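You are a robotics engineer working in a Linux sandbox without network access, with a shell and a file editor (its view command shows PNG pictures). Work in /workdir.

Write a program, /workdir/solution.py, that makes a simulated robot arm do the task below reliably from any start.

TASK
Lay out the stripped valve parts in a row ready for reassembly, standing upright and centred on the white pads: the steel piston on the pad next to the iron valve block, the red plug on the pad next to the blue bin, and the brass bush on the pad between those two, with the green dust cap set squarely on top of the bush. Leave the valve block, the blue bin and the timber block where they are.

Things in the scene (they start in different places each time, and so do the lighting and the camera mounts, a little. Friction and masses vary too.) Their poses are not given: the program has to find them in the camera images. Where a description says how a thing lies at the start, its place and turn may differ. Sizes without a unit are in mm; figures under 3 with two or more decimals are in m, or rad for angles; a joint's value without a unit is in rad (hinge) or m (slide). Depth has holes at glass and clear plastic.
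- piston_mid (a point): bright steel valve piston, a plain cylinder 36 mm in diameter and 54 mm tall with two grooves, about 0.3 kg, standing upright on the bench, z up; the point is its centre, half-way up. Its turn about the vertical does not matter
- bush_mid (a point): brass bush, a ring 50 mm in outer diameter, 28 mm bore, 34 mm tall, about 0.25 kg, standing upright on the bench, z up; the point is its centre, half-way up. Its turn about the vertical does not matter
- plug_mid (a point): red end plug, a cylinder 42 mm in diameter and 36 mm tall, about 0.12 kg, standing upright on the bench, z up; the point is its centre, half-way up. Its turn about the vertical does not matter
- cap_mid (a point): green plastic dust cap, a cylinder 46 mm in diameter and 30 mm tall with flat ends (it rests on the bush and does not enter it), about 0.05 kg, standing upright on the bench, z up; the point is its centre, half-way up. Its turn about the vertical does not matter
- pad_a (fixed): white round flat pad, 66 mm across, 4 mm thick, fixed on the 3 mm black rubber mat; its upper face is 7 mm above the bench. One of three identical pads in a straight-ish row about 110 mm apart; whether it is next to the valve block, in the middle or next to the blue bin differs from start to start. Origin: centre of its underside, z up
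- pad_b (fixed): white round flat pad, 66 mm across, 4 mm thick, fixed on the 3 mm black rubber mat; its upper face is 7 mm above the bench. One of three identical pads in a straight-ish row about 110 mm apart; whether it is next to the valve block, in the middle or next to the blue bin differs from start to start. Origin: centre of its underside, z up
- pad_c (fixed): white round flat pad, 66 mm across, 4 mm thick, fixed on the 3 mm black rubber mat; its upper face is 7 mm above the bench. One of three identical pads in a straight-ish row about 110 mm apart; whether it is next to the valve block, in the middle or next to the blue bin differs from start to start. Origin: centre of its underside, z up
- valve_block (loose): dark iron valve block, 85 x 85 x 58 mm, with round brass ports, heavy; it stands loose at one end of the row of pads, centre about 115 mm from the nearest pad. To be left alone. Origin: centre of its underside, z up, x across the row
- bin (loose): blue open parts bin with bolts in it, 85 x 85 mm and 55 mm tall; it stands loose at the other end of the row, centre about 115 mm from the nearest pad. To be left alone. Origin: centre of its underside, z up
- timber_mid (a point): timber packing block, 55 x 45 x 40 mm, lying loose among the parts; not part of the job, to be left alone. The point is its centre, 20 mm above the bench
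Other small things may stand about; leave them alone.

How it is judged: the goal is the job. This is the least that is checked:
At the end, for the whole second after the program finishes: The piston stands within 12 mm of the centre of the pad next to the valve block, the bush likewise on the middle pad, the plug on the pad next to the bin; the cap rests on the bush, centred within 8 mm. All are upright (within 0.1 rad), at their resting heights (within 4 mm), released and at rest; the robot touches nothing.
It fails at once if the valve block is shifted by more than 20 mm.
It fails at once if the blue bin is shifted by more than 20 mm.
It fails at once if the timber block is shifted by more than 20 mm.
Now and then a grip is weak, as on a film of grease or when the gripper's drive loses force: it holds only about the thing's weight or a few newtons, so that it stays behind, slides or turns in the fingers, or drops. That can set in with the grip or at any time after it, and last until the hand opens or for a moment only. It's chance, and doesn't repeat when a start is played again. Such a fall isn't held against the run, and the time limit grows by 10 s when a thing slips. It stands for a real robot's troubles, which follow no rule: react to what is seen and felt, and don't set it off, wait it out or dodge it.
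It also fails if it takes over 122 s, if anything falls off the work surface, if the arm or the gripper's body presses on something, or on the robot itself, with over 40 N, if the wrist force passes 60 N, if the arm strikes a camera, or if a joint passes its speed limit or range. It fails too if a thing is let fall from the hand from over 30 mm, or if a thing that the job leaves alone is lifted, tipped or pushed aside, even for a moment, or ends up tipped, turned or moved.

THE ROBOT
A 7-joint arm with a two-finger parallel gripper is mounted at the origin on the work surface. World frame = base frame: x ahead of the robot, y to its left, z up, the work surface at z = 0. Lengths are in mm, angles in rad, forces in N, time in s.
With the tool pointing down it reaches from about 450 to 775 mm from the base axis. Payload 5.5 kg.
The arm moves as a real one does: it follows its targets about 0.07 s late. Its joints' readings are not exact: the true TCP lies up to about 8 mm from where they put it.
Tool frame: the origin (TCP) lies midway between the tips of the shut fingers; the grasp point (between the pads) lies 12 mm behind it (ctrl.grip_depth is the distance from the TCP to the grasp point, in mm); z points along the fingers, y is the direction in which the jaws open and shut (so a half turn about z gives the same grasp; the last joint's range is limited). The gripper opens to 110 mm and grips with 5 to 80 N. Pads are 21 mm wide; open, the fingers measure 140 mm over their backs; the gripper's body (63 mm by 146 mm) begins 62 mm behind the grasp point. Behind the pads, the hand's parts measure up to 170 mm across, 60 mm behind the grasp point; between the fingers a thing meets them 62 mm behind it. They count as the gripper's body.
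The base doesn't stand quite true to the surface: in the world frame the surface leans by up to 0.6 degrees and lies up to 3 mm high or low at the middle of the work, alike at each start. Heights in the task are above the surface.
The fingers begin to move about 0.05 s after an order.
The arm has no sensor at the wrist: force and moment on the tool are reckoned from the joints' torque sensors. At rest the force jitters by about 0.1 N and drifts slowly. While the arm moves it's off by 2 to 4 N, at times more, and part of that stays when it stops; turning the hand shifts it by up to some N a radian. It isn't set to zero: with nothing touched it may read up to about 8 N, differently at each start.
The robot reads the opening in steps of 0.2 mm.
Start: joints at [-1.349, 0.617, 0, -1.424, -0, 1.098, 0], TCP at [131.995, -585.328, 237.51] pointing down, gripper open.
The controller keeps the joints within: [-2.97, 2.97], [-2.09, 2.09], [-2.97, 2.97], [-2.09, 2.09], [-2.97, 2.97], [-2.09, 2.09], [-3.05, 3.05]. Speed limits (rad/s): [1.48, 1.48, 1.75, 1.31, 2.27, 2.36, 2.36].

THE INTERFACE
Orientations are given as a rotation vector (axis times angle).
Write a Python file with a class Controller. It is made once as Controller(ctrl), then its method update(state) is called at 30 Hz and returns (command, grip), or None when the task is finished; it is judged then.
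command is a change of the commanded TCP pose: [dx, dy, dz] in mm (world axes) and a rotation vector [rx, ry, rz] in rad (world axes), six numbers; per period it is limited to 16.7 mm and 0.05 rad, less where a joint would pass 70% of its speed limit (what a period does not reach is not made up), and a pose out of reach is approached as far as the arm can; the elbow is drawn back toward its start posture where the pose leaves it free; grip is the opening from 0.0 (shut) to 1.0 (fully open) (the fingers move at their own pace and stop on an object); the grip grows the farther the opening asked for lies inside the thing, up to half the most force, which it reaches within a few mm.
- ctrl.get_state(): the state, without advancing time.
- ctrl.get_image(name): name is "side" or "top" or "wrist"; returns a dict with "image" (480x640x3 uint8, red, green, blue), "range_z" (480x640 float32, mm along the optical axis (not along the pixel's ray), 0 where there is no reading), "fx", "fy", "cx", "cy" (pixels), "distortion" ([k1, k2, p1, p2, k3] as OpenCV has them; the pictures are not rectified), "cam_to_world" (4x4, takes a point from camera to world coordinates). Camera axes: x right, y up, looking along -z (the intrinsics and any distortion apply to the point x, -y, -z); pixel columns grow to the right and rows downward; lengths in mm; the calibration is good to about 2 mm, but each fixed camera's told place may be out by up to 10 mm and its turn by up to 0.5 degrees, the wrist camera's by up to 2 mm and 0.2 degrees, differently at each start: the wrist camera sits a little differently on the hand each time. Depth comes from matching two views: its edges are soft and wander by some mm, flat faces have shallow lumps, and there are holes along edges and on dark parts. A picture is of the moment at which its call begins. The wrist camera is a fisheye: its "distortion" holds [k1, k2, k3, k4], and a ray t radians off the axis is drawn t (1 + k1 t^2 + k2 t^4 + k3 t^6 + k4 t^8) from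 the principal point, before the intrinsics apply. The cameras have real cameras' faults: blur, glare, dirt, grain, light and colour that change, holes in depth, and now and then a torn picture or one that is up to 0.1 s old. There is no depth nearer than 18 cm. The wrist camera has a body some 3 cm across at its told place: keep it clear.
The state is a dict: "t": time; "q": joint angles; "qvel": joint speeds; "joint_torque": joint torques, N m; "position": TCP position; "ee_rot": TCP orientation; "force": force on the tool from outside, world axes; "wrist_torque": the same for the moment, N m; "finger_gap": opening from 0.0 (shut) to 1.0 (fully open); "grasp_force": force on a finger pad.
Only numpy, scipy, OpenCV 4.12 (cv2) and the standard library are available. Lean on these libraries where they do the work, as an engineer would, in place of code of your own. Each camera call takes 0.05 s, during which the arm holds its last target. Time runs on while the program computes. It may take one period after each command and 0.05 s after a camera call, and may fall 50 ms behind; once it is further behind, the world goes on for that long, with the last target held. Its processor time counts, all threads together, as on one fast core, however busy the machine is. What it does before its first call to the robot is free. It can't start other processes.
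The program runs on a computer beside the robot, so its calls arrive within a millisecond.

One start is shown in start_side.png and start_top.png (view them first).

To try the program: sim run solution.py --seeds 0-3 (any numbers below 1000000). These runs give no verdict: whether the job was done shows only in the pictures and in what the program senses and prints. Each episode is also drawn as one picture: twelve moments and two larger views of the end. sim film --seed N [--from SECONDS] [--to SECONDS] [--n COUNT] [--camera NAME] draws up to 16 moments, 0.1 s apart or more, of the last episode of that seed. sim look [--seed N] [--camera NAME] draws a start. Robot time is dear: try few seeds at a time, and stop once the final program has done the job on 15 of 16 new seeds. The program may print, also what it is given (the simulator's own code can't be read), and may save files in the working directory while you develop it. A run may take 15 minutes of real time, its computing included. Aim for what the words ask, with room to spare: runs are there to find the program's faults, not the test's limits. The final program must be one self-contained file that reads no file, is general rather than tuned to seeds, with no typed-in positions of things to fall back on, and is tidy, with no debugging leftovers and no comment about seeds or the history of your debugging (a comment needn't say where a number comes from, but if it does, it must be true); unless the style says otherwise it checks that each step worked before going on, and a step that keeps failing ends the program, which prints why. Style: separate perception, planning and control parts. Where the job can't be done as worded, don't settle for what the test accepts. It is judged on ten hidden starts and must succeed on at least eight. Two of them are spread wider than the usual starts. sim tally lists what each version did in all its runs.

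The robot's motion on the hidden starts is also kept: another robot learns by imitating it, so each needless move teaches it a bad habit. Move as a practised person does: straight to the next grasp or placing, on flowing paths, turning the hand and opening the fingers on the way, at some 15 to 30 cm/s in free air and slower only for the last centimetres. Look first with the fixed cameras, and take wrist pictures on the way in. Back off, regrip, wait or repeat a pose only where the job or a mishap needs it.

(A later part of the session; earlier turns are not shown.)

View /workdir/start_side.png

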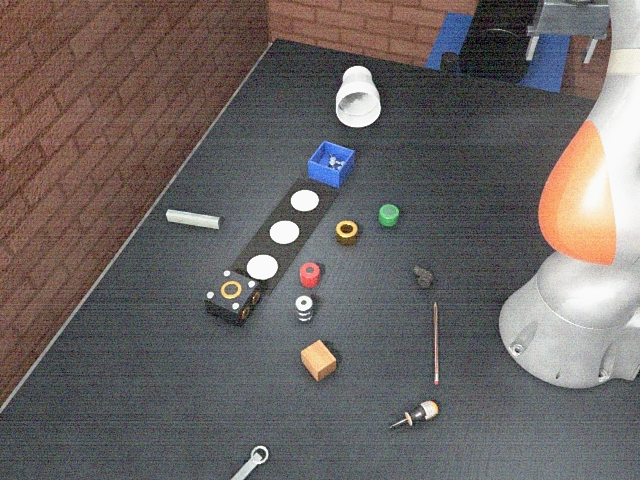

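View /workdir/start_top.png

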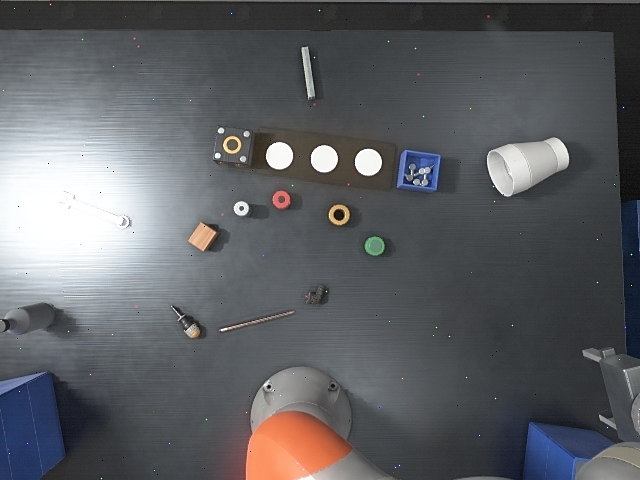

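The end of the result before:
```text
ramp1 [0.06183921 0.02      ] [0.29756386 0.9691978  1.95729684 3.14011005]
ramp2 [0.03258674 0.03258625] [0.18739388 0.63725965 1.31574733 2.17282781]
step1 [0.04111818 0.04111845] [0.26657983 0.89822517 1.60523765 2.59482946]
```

```bash
cd /workdir; python3 - <<'E'
s=open('solution.py').read()
def rep(a,b):
    global s
    assert s.count(a)==1,(s.count(a),a); s=s.replace(a,b)
def between(a,b,new):
    global s
    i=s.index(a);j=s.index(b,i);s=s[:i]+new+s[j:]
rep("54.0, 5.8,","54.0, 5.2,");rep("36.0, 9.0,","36.0, 8.0,")
rep("PLACED_WITHIN = 4.5","PLACED_WITHIN = 5.0")
between("def see_top(","def see_pad(",'''def see_top(view, shape, xy, level, reach):
    """Centre of a part's top face, or None.  Glare may wipe out the mark and leave only the rim."""
    for radii, enough in (((shape.radius - 0.5, shape.mark), 0.3), ((shape.radius - 0.5,), 0.33)):
        centre, score = fit_circles(view, xy, level, radii, reach)
        if score > enough:
            return centre
    return None


''')
rep("""(shape.radius - 0.7, shape.mark), 1.5)[1] for s in slides]
    return slides[np.argmax(scores)] if max(scores) > 0.27 else None
""","""(shape.radius - 0.5, shape.mark), 1.5)[1] for s in slides]
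    return slides[np.argmax(scores)] if max(scores) > 0.25 else None


def see_mark(view, shape, face):
    """Whether the end face (a Lie) bears the mark of the top; None if it is not seen clearly."""
    turn = Rotation.align_vectors([UP], [face.axis])[0]
    marks = []
    for level in (-4.0, -2.0, 0.0, 2.0, 4.0):
        square_on = view.moved(-face.centre, turn, face.centre)
        centre, rim = fit_circles(square_on, (0, 0), level, (shape.radius - 0.5,), 9)
        marks.append((rim, fit_circles(square_on, centre, level, (shape.mark,), 2.5)[1]))
    rim, mark = np.max(marks, axis=0)
    return True if mark > 0.25 else False if rim > 0.25 and mark < 0.15 else None


def cylinder_distance(points, shape, lie):
    """Signed distance of each point from the part's surface."""
    along = (points - lie.centre) @ lie.axis
    radial = np.linalg.norm(points - lie.centre - along[:, None] * lie.axis, axis=1)
    beyond = np.column_stack([radial - shape.radius, np.abs(along) - shape.height / 2])
    return np.linalg.norm(np.maximum(beyond, 0), axis=1) + np.minimum(beyond.max(axis=1), 0)


def fit_cylinder(points, shape):
    """How the part lies, on an end or on its side, to fit these points of its upper half best."""
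    top = np.percentile(points[:, 2], 90)
    middle = points[:, :2].mean(axis=0)
    fits = []
    for yaw in (None, 0.0, 0.8, 1.6, 2.4):
        def lie(p):
            return Lie(p[:3], UP if yaw is None else heading(p[3]))

        start = [*middle, top - (shape.height / 2 if yaw is None else shape.radius), yaw or 0.0]
        fit = optimize.least_squares(lambda p: cylinder_distance(points, shape, lie(p)), start,
                                     loss="soft_l1", x_scale=[1, 1, 1, 0.05], max_nfev=15)
        fits.append((fit.cost, lie(fit.x)))
    return min(fits, key=lambda fit: fit[0])[1]
""")
between("    def obstacles(self","    def goal(self",'''    def heights(self, without=None):
        """Height map of the clutter and the parts."""
        heights = self.clutter.copy()
        for shape, lie in self.parts.items():
            if shape is not without:
                reach = shape.radius if on_end(lie) else np.hypot(shape.radius, shape.height / 2)
                inside = MAP_AREA.distance(lie.centre) < reach + 1.5
                top = lie.centre[2] + (shape.height / 2 if on_end(lie) else shape.radius)
                heights[inside] = np.maximum(heights[inside], top)
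        return heights

    def obstacles(self, without=None):
        """Tops (x, y, height) of the columns that the clutter and the parts fill."""
        heights = self.heights(without)
        return np.column_stack([MAP_AREA.origin + MAP_AREA.step * np.argwhere(heights > 0), heights[heights > 0]])

    def stray_points(self, view, rays, shape):
        """Points of the biggest thing of the part's colour that is not on the map, or None."""
        points, colours = view.cloud(rays, 25.0)
        if not len(points):
            return None
        known = ndimage.maximum_filter(self.heights(without=shape), 3)[MAP_AREA.cells(points)]
        stray = (points[:, 2] > np.maximum(known + 8, 20)) & (points[:, 2] < 120)
        area = np.zeros(MAP_AREA.shape)
        np.add.at(area, MAP_AREA.cells(points), stray * tint(colours[None], shape.hue)[0] * rays.step ** 2)
        xy, cover = MAP_AREA.peak(MAP_AREA.ring_mean(area / MAP_AREA.step ** 2, 0, 24))
        near = stray & (np.linalg.norm(points[:, :2] - xy, axis=1) < 40)
        return points[near] if cover > 0.1 and near.sum() > 10 else None

    def find(self, view, shape, around):
        """How a lost part lies in a wrist view (which end is its top is left open), or None."""
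        view = self.grounded(view, around)
        points = self.stray_points(view, Grid(around, 520, 3.0), shape)
        if points is None:
            return None
        lie = fit_cylinder(points[points[:, 2] > np.percentile(points[:, 2], 90) - 14], shape)
        if not on_end(lie):
            return lie
        base = lie.centre[2] - shape.height / 2
        levels = np.array([self.relief(lie.centre[None])[0], PAD_TOP + BUSH.height])
        base = min(levels, key=lambda level: abs(level - base)) if np.abs(levels - base).min() < 5 else base
        xy = see_top(view, shape, lie.centre, base + shape.height, 10)
        return standing(shape, lie.centre if xy is None else xy, base)

    def spot(self, shots, shape):
        """Roughly where new pictures from the fixed cameras show a lost part, or None."""
        for name, surveyed in self.fixed_views.items():
            view, new = copy.copy(surveyed), View(shots[name])
            view.image, view.depth = new.image, new.depth
            points = self.stray_points(view, MAP_RAYS, shape)
            if points is not None and points[:, 2].max() < 100:
                return np.median(points, axis=0)
        return None

''')
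between("    def goal(self","class Registration",'''    def goal(self, shape):
        if shape is CAP:
            return standing(CAP, self.parts[BUSH].centre, PAD_TOP + BUSH.height)
        return standing(shape, self.pads[PAD_OF[shape]], PAD_TOP)

    def is_placed(self, shape):
        lie = self.parts[shape]
        error = lie.centre - self.goal(shape).centre
        return lie.axis[2] > 0.5 and np.hypot(*error[:2]) <= PLACED_WITHIN and abs(error[2]) < 3

    def confirm_placed(self, view, shape):
        """Whether a wrist view shows the part upright at its goal, measured against its pad."""
        goal, pad = self.goal(shape).centre, self.pads[PAD_OF[shape]]
        view = self.grounded(view, goal)
        seen = see_pad(view, pad, 20)
        if seen is not None:
            view = view.moved(np.append(pad - seen, 0))
        top = see_top(view, shape, goal, goal[2] + shape.height / 2, 9)
        if top is None or np.linalg.norm(top - goal[:2]) > PLACED_WITHIN:
            return False
        self.parts[shape] = Lie(np.append((top + goal[:2]) / 2, goal[2]), UP)
        return True


''')
between("class Registration","# ======================================================================== planning",'''class Registration:
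    """Kalman filter for the offset from the scene frame to the arm's readings.

    Any picture may be an old one, so the likeliest few readings of the evidence are kept.
    """

    def __init__(self):
        self.restart(np.zeros(3), (12.0, 12.0, 6.0))

    def restart(self, offset, deviation):
        self.beliefs = [(0.0, offset, np.diag(np.square(deviation)))]  # log weight, mean, covariance

    def new_target(self):
        self.restart(self.offset, np.sqrt(self.beliefs[0][2].diagonal() + np.square([3.0, 3.0, 1.5])))

    @property
    def offset(self):
        return self.beliefs[0][1]

    @property
    def reach(self):
        """How far from its expected place a target may show."""
        return float(np.clip(3 * np.sqrt(self.beliefs[0][2].diagonal()[:2].max()), 12, 32))

    def correct(self, error, drift):
        """Take in a target's measured error; drift is how fast that grows with a picture's age."""
        measured, beliefs = self.offset + error, []
        for weight, mean, covariance in self.beliefs:
            for chance, age, spread in ((0.8, 0.0, 0.004), (0.2, 0.05, 0.03)):
                total = covariance + 0.7 ** 2 * np.eye(3) + spread ** 2 * np.outer(drift[:2].tolist() + [0], drift[:2].tolist() + [0])
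                total[2, 2] += (0.5 * spread * drift[2]) ** 2
                surprise = measured - age * drift * [1, 1, 0] - mean
                inverse = np.linalg.inv(total)
                fit = np.log(chance) - 0.5 * (surprise @ inverse @ surprise + np.linalg.slogdet(total)[1])
                gain = covariance @ inverse
                beliefs.append((weight + fit, mean + gain @ surprise, covariance - gain @ covariance))
        self.beliefs = sorted(beliefs, key=lambda belief: -belief[0])[:4]


''')
rep('''def heading(angle):''','''def on_end(lie):
    return abs(lie.axis[2]) > 0.5


def heading(angle):''')
rep("MAP_AREA = Grid((570, -30), (690, 1260), 6.0)","MAP_AREA = Grid((570, -30), (690, 1260), 6.0)\nMAP_RAYS = Grid((570, -30), (690, 1260), 4.0)")
rep("""        rays = Grid((570, -30), (690, 1260), 4.0)
        clouds = [view.cloud(rays)[0]""","""        clouds = [view.cloud(MAP_RAYS)[0]""")
between("    def __init__(self, views):","        along = (pads[2]",'''    def __init__(self, shots):
        """Survey from the fixed cameras' pictures, the top one first; raises GiveUp if unsure."""
        pads, self.fixed_views = None, {}
        for name, shot in shots.items():
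            view = View(shot).levelled()
            own = None if view is None else find_pads(view)
            if own is not None:
                pads = own if pads is None else pads
                self.fixed_views[name] = view.moved(np.append((pads - own).mean(axis=0), 0))
        if pads is None:
            raise GiveUp("the row of pads is not seen")
        views = list(self.fixed_views.values())
''')
rep("""        return view.moved(-(self.bench_error""","""        return view.moved(-(self.bench_error""")

# ---- planning
rep('''def ramp(seconds''','''def plan_turnover(scene, shape):
    """For a part that is not upright: a grasp, and the hand pose and lie to set it down with.

    A quarter turn about the jaw axis stands a lying part up, or lays an upturned one down.  If
    the arm cannot do that from where the part lies, the part is moved and pointed outward first.
    """
    centre, axis = scene.parts[shape]
    obstacles = scene.obstacles(without=shape)
    outward = np.arctan2(centre[1], centre[0])
    around = outward + np.radians(np.arange(-150, 151, 30))
    if on_end(scene.parts[shape]):
        point, yaws = centre + (shape.grasp_height - shape.height / 2) * UP, around
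    else:
        point = centre + 3 * UP + (shape.grasp_height - shape.height / 2) * axis
        yaws = outward + (np.arctan2(axis[1], axis[0]) - outward + np.array([0, np.pi]) + np.pi) % (2 * np.pi) - np.pi
    spots = free_spots(scene, centre, obstacles)
    for pitch, change in np.radians([(38, -90), (-52, 90), (25, -90), (0, 0), (15, 0), (-15, 0)]):
        picks = np.array([[*point, yaw, pitch] for yaw in yaws])
        if change and not on_end(scene.parts[shape]):
            picks = picks[[heading(yaw) @ axis * change < 0 for yaw in yaws]]
        grasp, _ = best_grasp(shape, picks, 30 * np.abs(picks[:, 3] - outward), obstacles)
        if grasp is None or (on_end(scene.parts[shape]) and not change):
            continue
        for xy in spots:
            ends = np.array([[*xy, 0, yaw, pitch + change] for yaw in around])
            turns = hand_rotation(ends) * hand_rotation(grasp.pose).inv()
            axes = turns.apply(axis)
            height = shape.height / 2 if axes[0, 2] > 0.5 else shape.radius
            ends[:, :3] += height * UP + turns.apply(point - centre)
            good = (axes[:, 2] > 0.5) | (axes @ heading(outward) > 0.4)
            for share in (0.2, 0.4, 0.6, 0.8):
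                good &= within_reach(grasp.pose + share * (ends - grasp.pose), lifts=(80,))
            if good.any():
                end, _ = best_grasp(shape, ends[good], 30 * np.abs(ends[good, 3] - grasp.pose[3]), obstacles)
                if end is not None and end.clearance > 8 and end.opening > 2 * shape.radius + 18:
                    turn = hand_rotation(end.pose) * hand_rotation(grasp.pose).inv()
                    return grasp, end.pose, Lie(np.append(xy, height), turn.apply(axis))
    raise GiveUp(f"the {shape.name} has fallen where the hand cannot turn it upright")


def free_spots(scene, near, obstacles):
    """Places on the bare bench with room around them, the nearest first."""
    spots = near[:2] + np.mgrid[-210:211:35, -210:211:35].reshape(2, -1).T
    rims = [scene.relief(spots + 38 * heading(angle)[:2]) for angle in np.arange(8) * np.pi / 4]
    room = np.linalg.norm(spots[:, None] - obstacles[:, :2], axis=2).min(axis=1)
    radius = np.linalg.norm(spots, axis=1)
    spots = spots[(np.max(rims, axis=0) == 0) & (room > 60) & (radius > 440) & (radius < 720)]
    return spots[np.argsort(np.linalg.norm(spots - near[:2], axis=1))][:12]


def viewpoint(xy, yaw):
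    """A pose from which the wrist camera looks down on this place, or as near as the arm gets."""
    radius = np.linalg.norm(xy[:2])
    return np.array([*(xy[:2] * np.clip(radius, 440, 740) / radius), LOOK_HEIGHT + 25, yaw, 0.0])


def end_viewpoints(lie):
    """For the ends of a lying part that the wrist camera can face: the direction and the pose."""
    outward = np.arctan2(lie.centre[1], lie.centre[0])
    for end in sorted((lie.axis, -lie.axis), key=lambda axis: -axis @ heading(outward)):
        yaw = outward + (np.arctan2(end[1], end[0]) - outward + np.pi) % (2 * np.pi) - np.pi
        pose = np.array([*(lie.centre + 45 * end)[:2], LOOK_HEIGHT, yaw, 0.45])
        if within_reach(pose[None], lifts=(0,))[0]:
            yield end, pose


def ramp(seconds''')
rep("def within_reach(poses):","def within_reach(poses, lifts=(0, 50, 100)):")
rep("for lift in (0, 50, 100):","for lift in lifts:")
rep("GRIP_DEPTH = 12.5\n","GRIP_DEPTH = 12.5\n")

# ---- control
rep("    LAG = 0.093  # from giving a target to the arm being there\n","    LAG = 0.033  # the arm follows its target like two first-order lags of this length\n")
rep("""        self.sent = deque([(state["t"], self.position, self.rotation)], maxlen=8)
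""","""        self.sent = np.zeros(6)
        self.behind = np.zeros((2, 6))  # how far each of the two lags trails the target
""")
between("    def sense(self","    @property\n    def gap",'''    def sense(self, state):
        elapsed = state["t"] - self.state["t"]
        if elapsed > 0:
            self.velocity = (state["position"] - self.state["position"]) / elapsed
        self.state = state
        self.forces.append(state["force"])
        self._make_up_shortfall(elapsed)

    def _make_up_shortfall(self, elapsed):
        """The robot drops what it cannot do in a period: keep the record of its target true."""
        decay = np.exp(-DT / 4 / self.LAG)
        for quarters_left in range(round(4 * elapsed / DT), 0, -1):
            self.behind += self.sent / 4 if quarters_left <= 4 else 0
            self.behind[0] *= decay
            self.behind[1] = self.behind[0] + decay * (self.behind[1] - self.behind[0])
        shift = self.state["position"] - self.position + self.behind[1, :3]
        turn = (Rotation.from_rotvec(self.state["ee_rot"]) * self.rotation.inv()).as_rotvec() + self.behind[1, 3:]
        moving = np.linalg.norm(self.behind[1, :3]) + 200 * np.linalg.norm(self.behind[1, 3:])
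        if np.linalg.norm(shift) + 200 * np.linalg.norm(turn) > 2 + 0.3 * moving:
            self.position = self.position + 0.3 * shift
            self.rotation = Rotation.from_rotvec(0.3 * turn) * self.rotation

''')
rep("""        self.sent.append((self.state["t"], self.position, self.rotation))
""","""        self.sent = np.concatenate([shift, turn])
""")
rep("return np.concatenate([shift, turn]), float","return self.sent.copy(), float")
rep("""    def set_opening(self""","""    def look_from_afar(self):
        return {name: self.ctrl.get_image(name) for name in ("top", "side")}

    def set_opening(self""")
between("class Job:","class Controller:",'''class Job:
    """The steps of the job, as generators that yield one command a period."""

    MAX_MISHAPS = 4  # for one part
    CREEP_SPEED = 9.0

    def __init__(self, arm):
        self.arm = arm
        self.home = arm.pose
        self.scene = None
        self.unchecked = None  # the part last let go, until a picture shows it in place
        self.just_found = set()  # parts measured by the wrist camera since the registration changed
        self.stack_offset = None  # the registration with which the bush was put down
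        self.let_go = MAX_OPENING  # an opening that there is room for around the part in hand

    def run(self):
        yield from self.survey()
        mishaps = Counter()
        while True:
            try:
                todo = [shape for shape in PARTS if not self.scene.is_placed(shape)]
                if not todo:
                    yield from self.withdraw()
                    return
                yield from self.work_on(todo)
            except Mishap as mishap:
                print(f"{self.arm.state['t']:.1f} s: {mishap}")
                mishaps[mishap.shape] += 1
                if mishaps[mishap.shape] > self.MAX_MISHAPS:
                    raise GiveUp(f"too many mishaps, the last with the {mishap}") from None
                yield from self.recover(mishap.shape)

    def survey(self):
        for tries_left in range(4, -1, -1):
            try:
                self.scene = Scene(self.arm.look_from_afar())
                return
            except GiveUp:
                if not tries_left:
                    raise
            yield self.arm.command()

    def work_on(self, todo):
        """Stand a fallen part up, or else take the next part to its place."""
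        scene = self.scene
        for shape in todo:
            if scene.parts[shape].axis[2] < 0.5:
                yield from self.turn_over(shape)
                return
        ready = [shape for shape in todo if shape is not CAP or BUSH not in todo]
        shape, grasp = choose_part(scene, ready, self.arm.pose[:2])
        yield from self.approach(shape, grasp)
        hold = yield from self.grip(shape)
        yield from self.put(shape, hold, scene.goal(shape), scene.row_yaw, grasp.pose[4])
        self.unchecked = shape
        if shape is BUSH:
            self.stack_offset = self.arm.registration.offset

    def fix_on(self, view, shape, top):
        """Correct the registration from a part's top (shape None: a pad) expected at this point."""
        registration, velocity = self.arm.registration, self.arm.velocity
        level = self.scene.bench_error(view, top) or 0.0
        view = view.moved(-level * UP)
        reach = registration.reach
        xy = see_pad(view, top, reach) if shape is None else see_top(view, shape, top, top[2], reach)
        if xy is None:
            return False
        sight = (top - view.eye) / (view.eye[2] - top[2])
        registration.correct(np.append(xy - top[:2], level), velocity + velocity[2] * sight * [1, 1, 0])
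        return True

    def check_released(self):
        """See, while leaving it, that the part last let go stands where it should."""
        shape, self.unchecked = self.unchecked, None
        if not any(self.scene.confirm_placed(self.arm.look(), shape) for _ in range(3)):
            raise Mishap(shape, "is not seen standing where it was put")

    def eased(self, pose, contact_height):
        """The pose, held back so that the hand only creeps where it might touch down."""
        speed = self.CREEP_SPEED + 6 * max(self.arm.pose[2] - contact_height, 0)
        return np.array([*pose[:2], max(pose[2], self.arm.pose[2] - speed * DT), *pose[3:]])

    def approach(self, shape, grasp):
        """Bring the open hand around a part, steering by wrist pictures on the way in."""
        arm, scene, start = self.arm, self.scene, self.arm.pose
        lie = scene.parts[shape]
        top = lie.centre + shape.height / 2 * UP
        fixed = shape in self.just_found
        self.just_found.clear()
        path = plan_move(start, grasp.pose, scene.obstacles(), GRIP_DEPTH + 10, 0 if fixed else LOOK_HEIGHT)
        risen = np.argmax(path[:, 2])
        registered = arm.registration.reach < 25
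        arm.registration.new_target()
        looks, last_look = [22, 3] if lie.axis[2] > 0.5 else [], -np.inf
        for tick, pose in enumerate(path):
            left = np.linalg.norm(pose[:2] - grasp.pose[:2])
            if pose[2] > start[2] + 45 or tick >= risen:
                arm.set_opening(grasp.opening)
            if self.unchecked and (pose[2] > start[2] + 60 or tick >= risen):
                self.check_released()
            elif not registered and left < 120:
                ahead = pose[:2] + 80 * heading(pose[3])[:2]
                pad = min(scene.pads, key=lambda xy: np.linalg.norm(xy - ahead))
                self.fix_on(arm.look(), None, np.append(pad, PAD_TOP))
                arm.registration.new_target()
                registered = True
            elif looks and left < looks[0] and tick >= max(last_look + 3, risen - 6):
                fixed |= self.fix_on(arm.look(), shape, top)
                looks, last_look = looks[1:], tick
            if left < 8 and tick >= risen and pose[2] < top[2] + GRIP_DEPTH + 14:
                if not fixed and not any(self.fix_on(arm.look(), shape, top) for _ in range(2)):
                    raise Mishap(shape, "is not seen where it was expected")
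                fixed = True
                while not arm.settled:
                    yield arm.command()
            if np.linalg.norm(arm.push) > 20:
                raise Mishap(shape, "the hand met something on the way in")
            if lie.axis[2] < 0.5 and tick > risen and left < 8:
                break
            yield arm.command(pose)
        while np.abs(arm.pose - grasp.pose).max() > 1e-6 and arm.push[2] < 8:
            tick = min(tick + 1, len(path) - 1)
            yield arm.command(self.eased(path[tick], grasp.pose[2] + 2))
        self.let_go = grasp.opening

    def grip(self, shape):
        """Close on the part; returns where its centre then is, relative to the grasp point."""
        arm, width = self.arm, 2 * shape.radius
        arm.set_opening(width - 5)
        for _ in range(20):
            yield arm.command()
            if arm.state["grasp_force"] > 8 and arm.gap < width + 2:
                break
        if abs(arm.gap - width) > 3.5 or arm.state["grasp_force"] <= 8:
            raise Mishap(shape, f"no firm grip (gap {arm.gap:.0f} mm, {arm.state['grasp_force']:.0f} N)")
        arm.squeeze()
        centre, axis = self.scene.parts[shape]
        if axis[2] > 0.5:
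            seen = see_top(arm.look(), shape, centre, centre[2] + shape.height / 2, 6)
            centre = centre if seen is None else np.append(seen, centre[2])
        return centre - arm.grasp_point()

    def put(self, shape, hold, goal, yaw, pitch):
        """Carry the held part to its goal, lower it until it touches, and let go."""
        arm, scene, start = self.arm, self.scene, self.arm.pose
        taken_from = scene.parts[shape]
        to_pad = taken_from.axis[2] > 0.5

        def held_centre(pose):
            return (hand_rotation(pose) * hand_rotation(start).inv()).apply(hold)

        end = np.array([0, 0, 0, yaw, pitch])
        end[:3] = goal.centre - held_centre(end)
        below = shape.height / 2 - hold[2] if to_pad else np.hypot(shape.radius, shape.height / 2) + 6
        path = plan_move(start, end - [0, 0, 4, 0, 0], scene.obstacles(without=shape), below + 20, below + 48,
                         leave=taken_from.centre[2] + shape.height / 2 + GRIP_DEPTH)
        risen = np.argmax(path[:, 2])
        arm.registration.new_target()
        looks, slide, last_look = [70, 6] if to_pad else [], 0.0 if to_pad else 6.0, -np.inf
        for tick in itertools.count():
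            pose = path[min(tick, len(path) - 1)]
            left = np.linalg.norm(pose[:2] - end[:2])
            if arm.gap < 2 * shape.radius - 3.5:
                if np.linalg.norm(arm.grasp_point()[:2] - start[:2]) > 15:
                    scene.parts[shape] = standing(shape, arm.grasp_point(), 0.0)
                raise Mishap(shape, "slipped out of the fingers")
            if to_pad and shape is CAP and tick == risen - 5 and self.stack_offset is not None:
                arm.registration.restart(self.stack_offset, (1.0, 1.0, 0.7))
            if looks and left < looks[0] and tick >= max(last_look + 4, risen - 4):
                view = arm.look()
                slide = see_slide(view, shape, arm.grasp_point() + held_centre(pose) + shape.height / 2 * UP)
                self.fix_on(view, None, np.append(scene.pads[PAD_OF[shape]], PAD_TOP))
                looks, last_look = looks[1:], tick
            if left < 8 and tick > risen and abs(pose[4] - pitch) < 0.05:
                contact_height = end[2] + 2 + (20 if slide is None else slide)
                pose = self.eased(pose, contact_height)
                if arm.push[2] > (5 if arm.pose[2] < contact_height + 2 else 12):
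                    break
            if tick >= len(path) and arm.pose[2] <= path[-1, 2]:
                break
            yield arm.command(pose)
        scene.parts[shape] = goal
        yield from self.release(shape)

    def release(self, shape):
        arm = self.arm
        self.let_go = 2 * shape.radius + 18
        arm.set_opening(self.let_go)
        yield arm.command(arm.pose + [0, 0, 0.6, 0, 0])
        for _ in range(30):
            if arm.gap > 2 * shape.radius + 4:
                return
            yield arm.command()
        raise GiveUp("the fingers do not open")

    def withdraw(self):
        """Rise clear of the last part and see that it stands."""
        if self.unchecked:
            start = self.arm.pose
            lift = np.array([0, 0, max(LOOK_HEIGHT - start[2], 65), 0, 0])
            for share in ramp(lift[2] / VERTICAL_SPEED, 0.35):
                yield self.arm.command(start + share * lift)
            self.check_released()

    # ---- after a mishap

    def recover(self, shape):
        """Stop, and find the part again, with those that it may have knocked."""
        arm, scene = self.arm, self.scene
        arm.set_opening(self.let_go)
        self.unchecked = None
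        glide = arm.step * [1, 1, arm.step[2] > 0, 1, 1]
        for share in (0.8, 0.6, 0.4, 0.2, 0.0, 0.0):
            yield arm.command(arm.pose + share * glide)
        before = scene.parts[shape]
        if before.axis[2] > 0.5 and self.stands_still(shape, before.centre):
            return
        yield from self.locate(shape)
        places = (before.centre[:2], scene.parts[shape].centre[:2])
        for other in PARTS:
            covered = other is BUSH and scene.parts[CAP].centre[2] > BUSH.height
            near = min(np.linalg.norm(scene.parts[other].centre[:2] - xy) for xy in places) < 75
            if other is not shape and near and not covered:
                yield from self.locate(other)

    def stands_still(self, shape, centre):
        """Whether two pictures from where the hand is show the part standing about here."""
        tops = [see_top(self.arm.look(), shape, centre, centre[2] + shape.height / 2, 6) for _ in range(2)]
        if tops[0] is None or tops[1] is None or np.linalg.norm(tops[1] - tops[0]) > 1:
            return False
        self.scene.parts[shape] = Lie(np.append(tops[1], centre[2]), UP)
        self.just_found.add(shape)
        return not self.scene.is_placed(shape)

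    def move_to(self, pose):
        for pose in plan_move(self.arm.pose, pose, self.scene.obstacles(), GRIP_DEPTH + 15, pose[2]):
            if pose[2] > LOOK_HEIGHT - 10:
                self.arm.set_opening(MAX_OPENING)
            yield self.arm.command(pose)
        for _ in range(5):
            yield self.arm.command()

    def locate(self, shape):
        """Find a part and how it lies, following it with the wrist camera until it is at rest."""
        arm, scene = self.arm, self.scene
        guess, last, misses = scene.parts[shape].centre, None, 0
        for _ in range(25):
            pose = viewpoint(guess, scene.row_yaw)
            if np.linalg.norm((arm.pose - pose) * [1, 1, 2, 60, 300]) > 45:
                yield from self.move_to(pose)
            lie = scene.find(arm.look(), shape, arm.pose[:2])
            if lie is not None and last is not None and np.linalg.norm(lie.centre - last.centre) < 2.5:
                yield from self.tell_top(shape, lie)
                self.just_found.add(shape)
                return
            last, misses = lie, misses + (lie is None)
            if lie is not None:
                guess = lie.centre
                for _ in range(0 if on_end(lie) else 12):
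                    yield arm.command()
            elif misses % 2 == 0:
                guess = scene.spot(arm.look_from_afar(), shape)
                if guess is None:
                    yield from self.move_to(self.home)
                    guess = scene.spot(arm.look_from_afar(), shape)
                if guess is None or misses > 6:
                    raise GiveUp(f"the {shape.name} is nowhere to be seen")
            yield arm.command()
        raise GiveUp(f"the {shape.name} does not come to rest")

    def tell_top(self, shape, lie):
        """Record how a part lies, with the mark on its top telling which way round it is."""
        self.scene.parts[shape] = lie
        if shape is BUSH:  # its ends look alike
            self.scene.parts[shape] = Lie(lie.centre, lie.axis if on_end(lie) or lie.axis @ lie.centre > 0 else -lie.axis)
            return
        for end, pose in [(UP, None)] if on_end(lie) else end_viewpoints(lie):
            if pose is not None:
                yield from self.move_to(pose)
            view = self.scene.grounded(self.arm.look(), lie.centre)
            marked = see_mark(view, shape, Lie(lie.centre + end * shape.height / 2, end))
            if marked is not None:
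                self.scene.parts[shape] = Lie(lie.centre, end if marked else -end)
                return

    def turn_over(self, shape):
        self.turns[shape] += 1
        if self.turns[shape] > 5:
            raise GiveUp(f"the {shape.name} will not stand upright")
        grasp, end, lie = plan_turnover(self.scene, shape)
        self.just_found.add(shape)
        yield from self.approach(shape, grasp)
        hold = yield from self.grip(shape)
        yield from self.put(shape, hold, lie, *end[3:])
        yield from self.locate(shape)


''')
rep("        self.let_go = MAX_OPENING ","        self.turns = Counter()\n        self.let_go = MAX_OPENING ")
rep("#FALLEN\n\n","") if "#FALLEN" in s else None
open('solution.py','w').write(s)
E
sh dev.sh 12-15; for d in $(ls -d logs/* | tail -4); do echo $d; python3 lg.py $d | grep -E "fix_on|confirm|grip'|release" | sed -E "s/ \[ *-?[0-9.]+ +-?[0-9.]+ *\] off/ off/; s/\([0-9]+, 'wrist'\)//" | cut -c1-230; done
```

View /workdir/m.png

```text
seed 12: ran (20.15 s, 0.07 s of it while the program computed)
  peaks (forces smoothed over 0.04 s; joint_speed as a share of its limit): {'wrist_N': 13.33, 'joint_speed': 0.61}
  printed:
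    logs/1799217948577_13897
seed 13: ran (16.58 s, 0.12 s of it while the program computed)
  peaks (forces smoothed over 0.04 s; joint_speed as a share of its limit): {'wrist_N': 19.43, 'joint_speed': 0.61}
  printed:
    logs/1799217948576_13896
    15.1 s: cap: does not stand where it was put
    Stopped: no recovery yet
seed 14: ran (23.74 s, 0.06 s of it while the program computed)
  peaks (forces smoothed over 0.04 s; joint_speed as a share of its limit): {'wrist_N': 15.59, 'joint_speed': 0.61}
  printed:
    logs/1799217948676_13902
seed 15: ran (10.63 s, 0.07 s of it while the program computed)
  peaks (forces smoothed over 0.04 s; joint_speed as a share of its limit): {'wrist_N': 8.66, 'joint_speed': 0.61}
  printed:
    logs/1799217948578_13899
    9.3 s: piston: slipped out of the fingers
    Stopped: no recovery yet
seed 12 drawn, picture: /workdir/pics/film_18_12.png
seed 13 drawn, picture: /workdir/pics/film_18_13.png
seed 14 drawn, picture: /workdir/pics/film_18_14.png
seed 15 drawn, picture: /workdir/pics/film_18_15.png
4 run
logs/1799217948576_13896
1.58 approach [ 382.9 -368.9  116.9] off [ -6.8 -16.7  -5.3] cpu 41  ('fix_on', 20.3, 36.0, 32.0, [-11.8, -21.0], 0.49)
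1.90 approach [ 439.3 -320.3  110.5] off [-12.2 -21.7  -2.4] cpu 44  ('fix_on', 20.3, 36.0, 16.9, [-4.9, -5.1], 0.51)
2.18 approach [ 472.5 -291.6   83.4] off [-12.3 -22.2  -2.4] cpu 49  ('fix_on', 20.3, 36.0, 10.0, [0.1, -1.2], 0.56)
2.97 put [ 476.5 -288.2   22.2] off [-12.3 -22.2  -2.4] cpu 53  ('grip', 20.3, 36.0, 6, [0.2, -0.5], 0.46)
4.75 put [566.1  50.2 110.8] off [-10.4 -22.   -2.4] cpu 43  ('see_slide', 20.3, 124.7, 5, [-0.3, 0.0], 0.48) ('fix_on', 33.0, 7.0, 10.0, [3.7, 6.4], 0.53)
5.07 put [580.6 105.2  93.5] off [ -8.5 -17.2  -1.9] cpu 35  ('see_slide', 20.3, 119.0, 5, [-0.1, 0.0], 0.46) ('fix_on', 33.0, 7.0, 10.0, [3.0, 6.4], 0.46)
6.05 release [582.5 112.4  28. ] off [ -8.5 -17.2  -1.9] cpu 0
7.10 approach [464.9 114.  110.5] off [ -8.1 -14.5  -2.7] cpu 34  ('fix_on', 24.3, 34.0, 10.5, [1.6, 2.7], 0.58)
7.35 approach [431.5 114.5  89.3] off [ -8.  -14.5  -2.7] cpu 32  ('fix_on', 24.3, 34.0, 10.0, [0.2, 0.0], 0.59)
8.17 put [424.1 114.6  21.2] off [ -8.  -14.5  -2.7] cpu 40  ('grip', 24.3, 34.0, 6, [-0.6, -0.7], 0.52)
9.08 put [539.7  38.6  68. ] off [ -9.  -16.   -1.6] cpu 36  ('see_slide', 24.3, 81.0, 5, [-0.1, 0.3], 0.5) ('fix_on', 33.0, 7.0, 10.0, [-1.4, -1.3], 0.39)
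9.43 put [589.9   5.5  59.4] off [ -8.1 -16.2  -1.5] cpu 50  ('see_slide', 24.3, 79.3, 5, [-0.0, 0.4], 0.45) ('fix_on', 33.0, 7.0, 10.0, [1.7, -0.4], 0.39)
10.25 release [594.4   2.6  27.3] off [ -8.1 -16.2  -1.5] cpu 0
11.38 approach [472.  -16.1 111.5] off [ -8.5 -14.9  -2.3] cpu 44  ('fix_on', 22.3, 30.0, 10.9, [-0.4, 1.3], 0.4)
11.67 approach [435.5 -21.7  89.3] off [ -9.1 -14.8  -2.3] cpu 44  ('fix_on', 22.3, 30.0, 10.0, [-0.8, 0.2], 0.38)
12.52 put [430.5 -22.5  20.2] off [ -9.1 -14.8  -2.3] cpu 50  ('grip', 22.3, 30.0, 6, [-1.1, -0.0], 0.3)
13.37 put [530.6  -8.   88. ] off [ -8.3 -16.8  -1.9] cpu 42  ('see_slide', 22.3, 98.1, 5, [0.2, 0.1], 0.28) ('fix_on', 24.3, 41.0, 10.0, [3.9, -1.6], 0.45)
13.75 put [589.7   0.6  85. ] off [ -7.7 -17.2  -1.7] cpu 52  ('see_slide', 22.3, 98.0, 5, [0.2, 0.0], 0.28) ('fix_on', 24.3, 41.0, 10.0, [1.7, -0.9], 0.3)
14.50 release [594.9   1.3  60.7] off [ -7.7 -17.2  -1.7] cpu 0
logs/1799217948577_13897
1.67 approach [ 358.5 -294.4  115.2] off [ 0.5 -9.5 -2.4] cpu 52  ('fix_on', 24.3, 34.0, 32.0, [-1.6, -12.1], 0.57)
2.02 approach [ 409.6 -228.7  109. ] off [ -1.5 -12.1  -1.2] cpu 43  ('fix_on', 24.3, 34.0, 18.0, [-1.8, -2.7], 0.56)
2.27 approach [ 431.6 -200.5   83.4] off [ -1.5 -12.3  -1.2] cpu 31  ('fix_on', 24.3, 34.0, 10.0, [0.1, -0.2], 0.58)
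3.08 put [ 435.  -196.1   21.2] off [ -1.5 -12.3  -1.2] cpu 57  ('grip', 24.3, 34.0, 6, [0.5, 1.2], 0.49)
4.47 put [601.1  -0.5 101.9] off [  0.9 -14.4  -0.8] cpu 47  ('see_slide', 24.3, 114.8, 5, [-0.1, -0.1], 0.45) ('fix_on', 33.0, 7.0, 10.0, [2.8, -1.8], 0.52)
4.78 put [637.6  42.4  84.6] off [  2.2 -13.8  -0.6] cpu 46  ('see_slide', 24.3, 109.1, 5, [-0.0, -0.0], 0.47) ('fix_on', 33.0, 7.0, 10.0, [1.9, 0.3], 0.45)
5.67 release [642.1  47.8  27.7] off [  2.2 -13.8  -0.6] cpu 0
6.55 approach [566.9  24.3 111.5] off [  2.4 -13.   -0.5] cpu 44  ('fix_on', 22.3, 30.0, 10.0, [1.6, 1.2], 0.37)
6.83 approach [531.8  13.3  89.3] off [  2.7 -12.7  -0.5] cpu 41  ('fix_on', 22.3, 30.0, 10.0, [0.2, 0.7], 0.36)
7.68 put [525.5  11.3  20.2] off [  2.7 -12.7  -0.5] cpu 31  ('grip', 22.3, 30.0, 6, [-0.0, 0.9], 0.31)
8.30 put [574.7  26.5  87.5] off [  3.5 -12.4  -0.9] cpu 53  ('see_slide', 22.3, 94.3, 5, [0.0, -0.2], 0.29) ('fix_on', 24.3, 41.0, 10.0, [1.6, 0.4], 0.43)
8.72 put [635.1  45.2  84.6] off [  4.4 -12.4  -0.4] cpu 34  ('see_slide', 22.3, 98.3, 5, [-0.3, -0.2], 0.29) ('fix_on', 24.3, 41.0, 10.0, [0.8, -0.3], 0.27)
9.47 release [640.7  47.   60.2] off [  4.4 -12.4  -0.4] cpu 0
10.55 approach [524.  129.3 110.5] off [  3.3 -13.9  -1. ] cpu 48  ('fix_on', 20.3, 36.0, 10.0, [-0.5, -2.0], 0.41)
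10.80 approach [495.2 149.6  89.3] off [  3.5 -13.7  -1. ] cpu 44  ('fix_on', 20.3, 36.0, 10.0, [0.4, 0.5], 0.53)
11.62 put [490.  153.3  22.2] off [  3.5 -13.7  -1. ] cpu 30  ('grip', 20.3, 36.0, 6, [-0.2, 0.9], 0.44)
12.33 put [561.9 152.2  69.3] off [  3.3 -14.2  -0.9] cpu 50  ('see_slide', 20.3, 83.4, 5, [0.0, 0.1], 0.47) ('fix_on', 33.0, 7.0, 10.0, [-1.6, -0.5], 0.4)
12.72 put [620.5 151.4  66.3] off [  3.6 -14.2  -0.7] cpu 47  ('see_slide', 20.3, 83.3, 5, [0.1, 0.1], 0.47) ('fix_on', 33.0, 7.0, 10.0, [1.0, -0.0], 0.42)
13.53 release [628.2 151.3  29.2] off [  3.6 -14.2  -0.7] cpu 0
14.95 approach [510.1 -65.5 111.5] off [  3.6 -14.2  -0.7] cpu 50  ('fix_on', 17.3, 54.0, 12.2, [-2.3, -4.3], 0.14)
15.20 approach [492.1 -98.6  94.7] off [  1.9 -15.5   0.3] cpu 47  ('fix_on', 17.3, 54.0, 12.2, [-3.0, -3.8], 0.58)
15.98 put [ 488.9 -104.4   33.2] off [  1.9 -15.5   0.3] cpu 52  ('grip', 17.3, 54.0, 6, [-0.9, -0.5], 0.5)
16.77 put [560.7 -74.1  80.2] off [  1.4 -14.3  -0.2] cpu 50  ('see_slide', 17.3, 101.1, 5, [0.0, -0.2], 0.44) ('fix_on', 33.0, 7.0, 11.2, [-1.3, 1.0], 0.48)
17.18 put [622.9 -68.5  74.8] off [  1.3 -14.4  -0.1] cpu 53  ('see_slide', 17.3, 100.5, 5, [0.0, -0.2], 0.42) ('fix_on', 33.0, 7.0, 10.0, [0.6, -0.2], 0.36)
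17.90 release [628.8 -68.4  40.7] off [  1.3 -14.4  -0.1] cpu 0
logs/1799217948578_13899
2.03 approach [ 380.  -192.1  112.4] off [-0.3 -4.  -1.6] cpu 26  ('fix_on', 24.3, 34.0, 32.0, [-0.9, -6.0], 0.54)
2.35 approach [ 400.8 -120.   110.5] off [-0.8 -5.6 -1.2] cpu 35  ('fix_on', 24.3, 34.0, 22.8, [-0.5, -1.2], 0.58)
2.63 approach [412.1 -77.6  83.4] off [-0.7 -4.9 -1.2] cpu 33  ('fix_on', 24.3, 34.0, 10.6, [0.0, 0.8], 0.6)
3.42 put [413.3 -72.7  21.2] off [-0.7 -4.9 -1.2] cpu 42  ('grip', 24.3, 34.0, 6, [1.0, 3.2], 0.52)
4.53 put [567.5 -98.9  67.7] off [-0.6 -6.5 -0.9] cpu 30  ('see_slide', 24.3, 81.2, 5, [-0.3, 0.1], 0.48) ('fix_on', 33.0, 7.0, 10.0, [-0.3, -1.7], 0.52)
4.88 put [618.3 -73.   62.3] off [ 0.4 -6.4 -0.7] cpu 37  ('see_slide', 24.3, 80.6, 5, [-0.0, -0.0], 0.41) ('fix_on', 33.0, 7.0, 10.0, [0.5, -0.3], 0.44)
5.67 release [624.2 -69.5  27.6] off [ 0.4 -6.4 -0.7] cpu 0
6.62 approach [554.4 -33.6 112. ] off [ 0.4 -7.7 -0.6] cpu 28  ('fix_on', 17.3, 54.0, 10.5, [3.5, -3.2], 0.58)
6.93 approach [520.5 -16.3  99.5] off [ 2.2 -8.7 -0.8] cpu 26  ('fix_on', 17.3, 54.0, 10.0, [2.7, -1.5], 0.58)
7.75 put [514.8 -13.3  33.2] off [ 2.2 -8.7 -0.8] cpu 26  ('grip', 17.3, 54.0, 6, [1.3, 2.5], 0.52)
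logs/1799217948676_13902
2.56 approach [445.1 -97.1 112. ] off [-0.7 -8.  -3. ] cpu 25  ('fix_on', 24.3, 34.0, 32.0, [-1.0, -14.6], 0.53)
2.88 approach [443.6 -19.2 109. ] off [ -1.2 -12.8  -2.9] cpu 57  ('fix_on', 24.3, 34.0, 25.2, [-0.7, -6.1], 0.34)
3.12 approach [441.9  19.3  83.4] off [ -1.3 -13.5  -2.9] cpu 46  ('fix_on', 24.3, 34.0, 17.2, [-0.3, -0.9], 0.58)
3.91 put [441.7  25.6  21.2] off [ -1.3 -13.5  -2.9] cpu 46  ('grip', 24.3, 34.0, 6, [0.1, 1.0], 0.54)
4.89 put [560.1 -26.9  67.7] off [ -2.3 -16.3  -2.1] cpu 54  ('see_slide', 24.3, 80.6, 5, [-0.1, 0.1], 0.51) ('fix_on', 33.0, 7.0, 10.0, [-0.6, -3.0], 0.47)
5.28 put [615.7 -51.5  62.3] off [ -1.6 -16.5  -1.9] cpu 33  ('see_slide', 24.3, 80.2, 5, [-0.0, 0.0], 0.49) ('fix_on', 33.0, 7.0, 10.0, [1.2, -0.3], 0.43)
6.06 release [621.6 -54.1  27.6] off [ -1.6 -16.5  -1.9] cpu 0
7.28 approach [542.9 119.6 109. ] off [ -1.6 -16.5  -1.9] cpu 61  ('fix_on', 20.3, 36.0, 11.3, [3.7, 1.8], 0.21)
7.53 approach [528.  152.5  83.4] off [  1.5 -14.8  -1.6] cpu 40  ('fix_on', 20.3, 36.0, 11.3, [2.7, 2.8], 0.58)
8.31 put [525.6 157.8  22.2] off [  1.5 -14.8  -1.6] cpu 57  ('grip', 20.3, 36.0, 6, [-0.2, 0.7], 0.48)
9.66 put [ 588.6 -100.6   89.8] off [ -3.5 -16.   -1. ] cpu 56  ('see_slide', 20.3, 104.0, 5, [0.2, 0.2], 0.43) ('fix_on', 33.0, 7.0, 10.7, [-5.2, -1.5], 0.46)
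9.97 put [ 601.7 -154.3   77.2] off [ -3.6 -15.9  -1. ] cpu 46  ('see_slide', 20.3, 100.7, 5, [0.3, 0.2], 0.46) ('fix_on', 33.0, 7.0, 10.0, [-0.1, -0.5], 0.39)
10.82 release [ 603.3 -160.5   28.6] off [ -3.6 -15.9  -1. ] cpu 0
12.28 approach [ 386.7 -297.2  110.5] off [ -3.6 -15.9  -1. ] cpu 45  ('fix_on', 22.3, 30.0, 11.1, [-1.8, 1.3], 0.24)
12.53 approach [ 355.3 -316.9   89.3] off [ -4.7 -13.6  -1.1] cpu 48  ('fix_on', 22.3, 30.0, 11.1, [-3.2, 1.1], 0.34)
13.38 put [ 350.  -320.3   20.2] off [ -4.7 -13.6  -1.1] cpu 56  ('grip', 22.3, 30.0, 6, [-0.9, 0.8], 0.31)
15.24 put [618.3 -59.1  84.7] off [ -0.2 -16.9  -1.4] cpu 45  ('see_slide', 22.3, 99.6, 5, [0.1, 0.1], 0.29) ('fix_on', 24.3, 41.0, 10.0, [1.9, 0.8], 0.28)
15.86 release [622.  -55.5  61.8] off [ -0.2 -16.9  -1.4] cpu 1
17.61 approach [404.6 205.4 110.5] off [  2.5 -14.5  -2.9] cpu 45  ('fix_on', 17.3, 54.0, 11.0, [3.2, 1.9], 0.27)
17.82 approach [385.  229.   94.7] off [  3.1 -14.5  -2.9] cpu 42  ('fix_on', 17.3, 54.0, 10.0, [0.7, 0.7], 0.58)
18.61 put [380.  235.   33.2] off [  3.1 -14.5  -2.9] cpu 52  ('grip', 17.3, 54.0, 6, [-0.4, 0.8], 0.47)
20.26 put [585.4  77.3  80.6] off [  1.6 -18.7  -1.7] cpu 55  ('see_slide', 17.3, 101.6, 5, [-0.2, -0.0], 0.4) ('fix_on', 33.0, 7.0, 10.0, [-3.0, -3.6], 0.46)
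20.64 put [641.1  55.9  75.2] off [  1.7 -18.5  -1.5] cpu 48  ('see_slide', 17.3, 100.9, 5, [-0.0, 0.0], 0.41) ('fix_on', 33.0, 7.0, 10.0, [-0.9, 0.8], 0.43)
21.49 release [647.   53.8  39.9] off [  1.7 -18.5  -1.5] cpu 0
  File "<stdin>", line 39
    """Signed distance of each point from the part's surface."""
                                                  ^
SyntaxError: unterminated string literal (detected at line 39)
```

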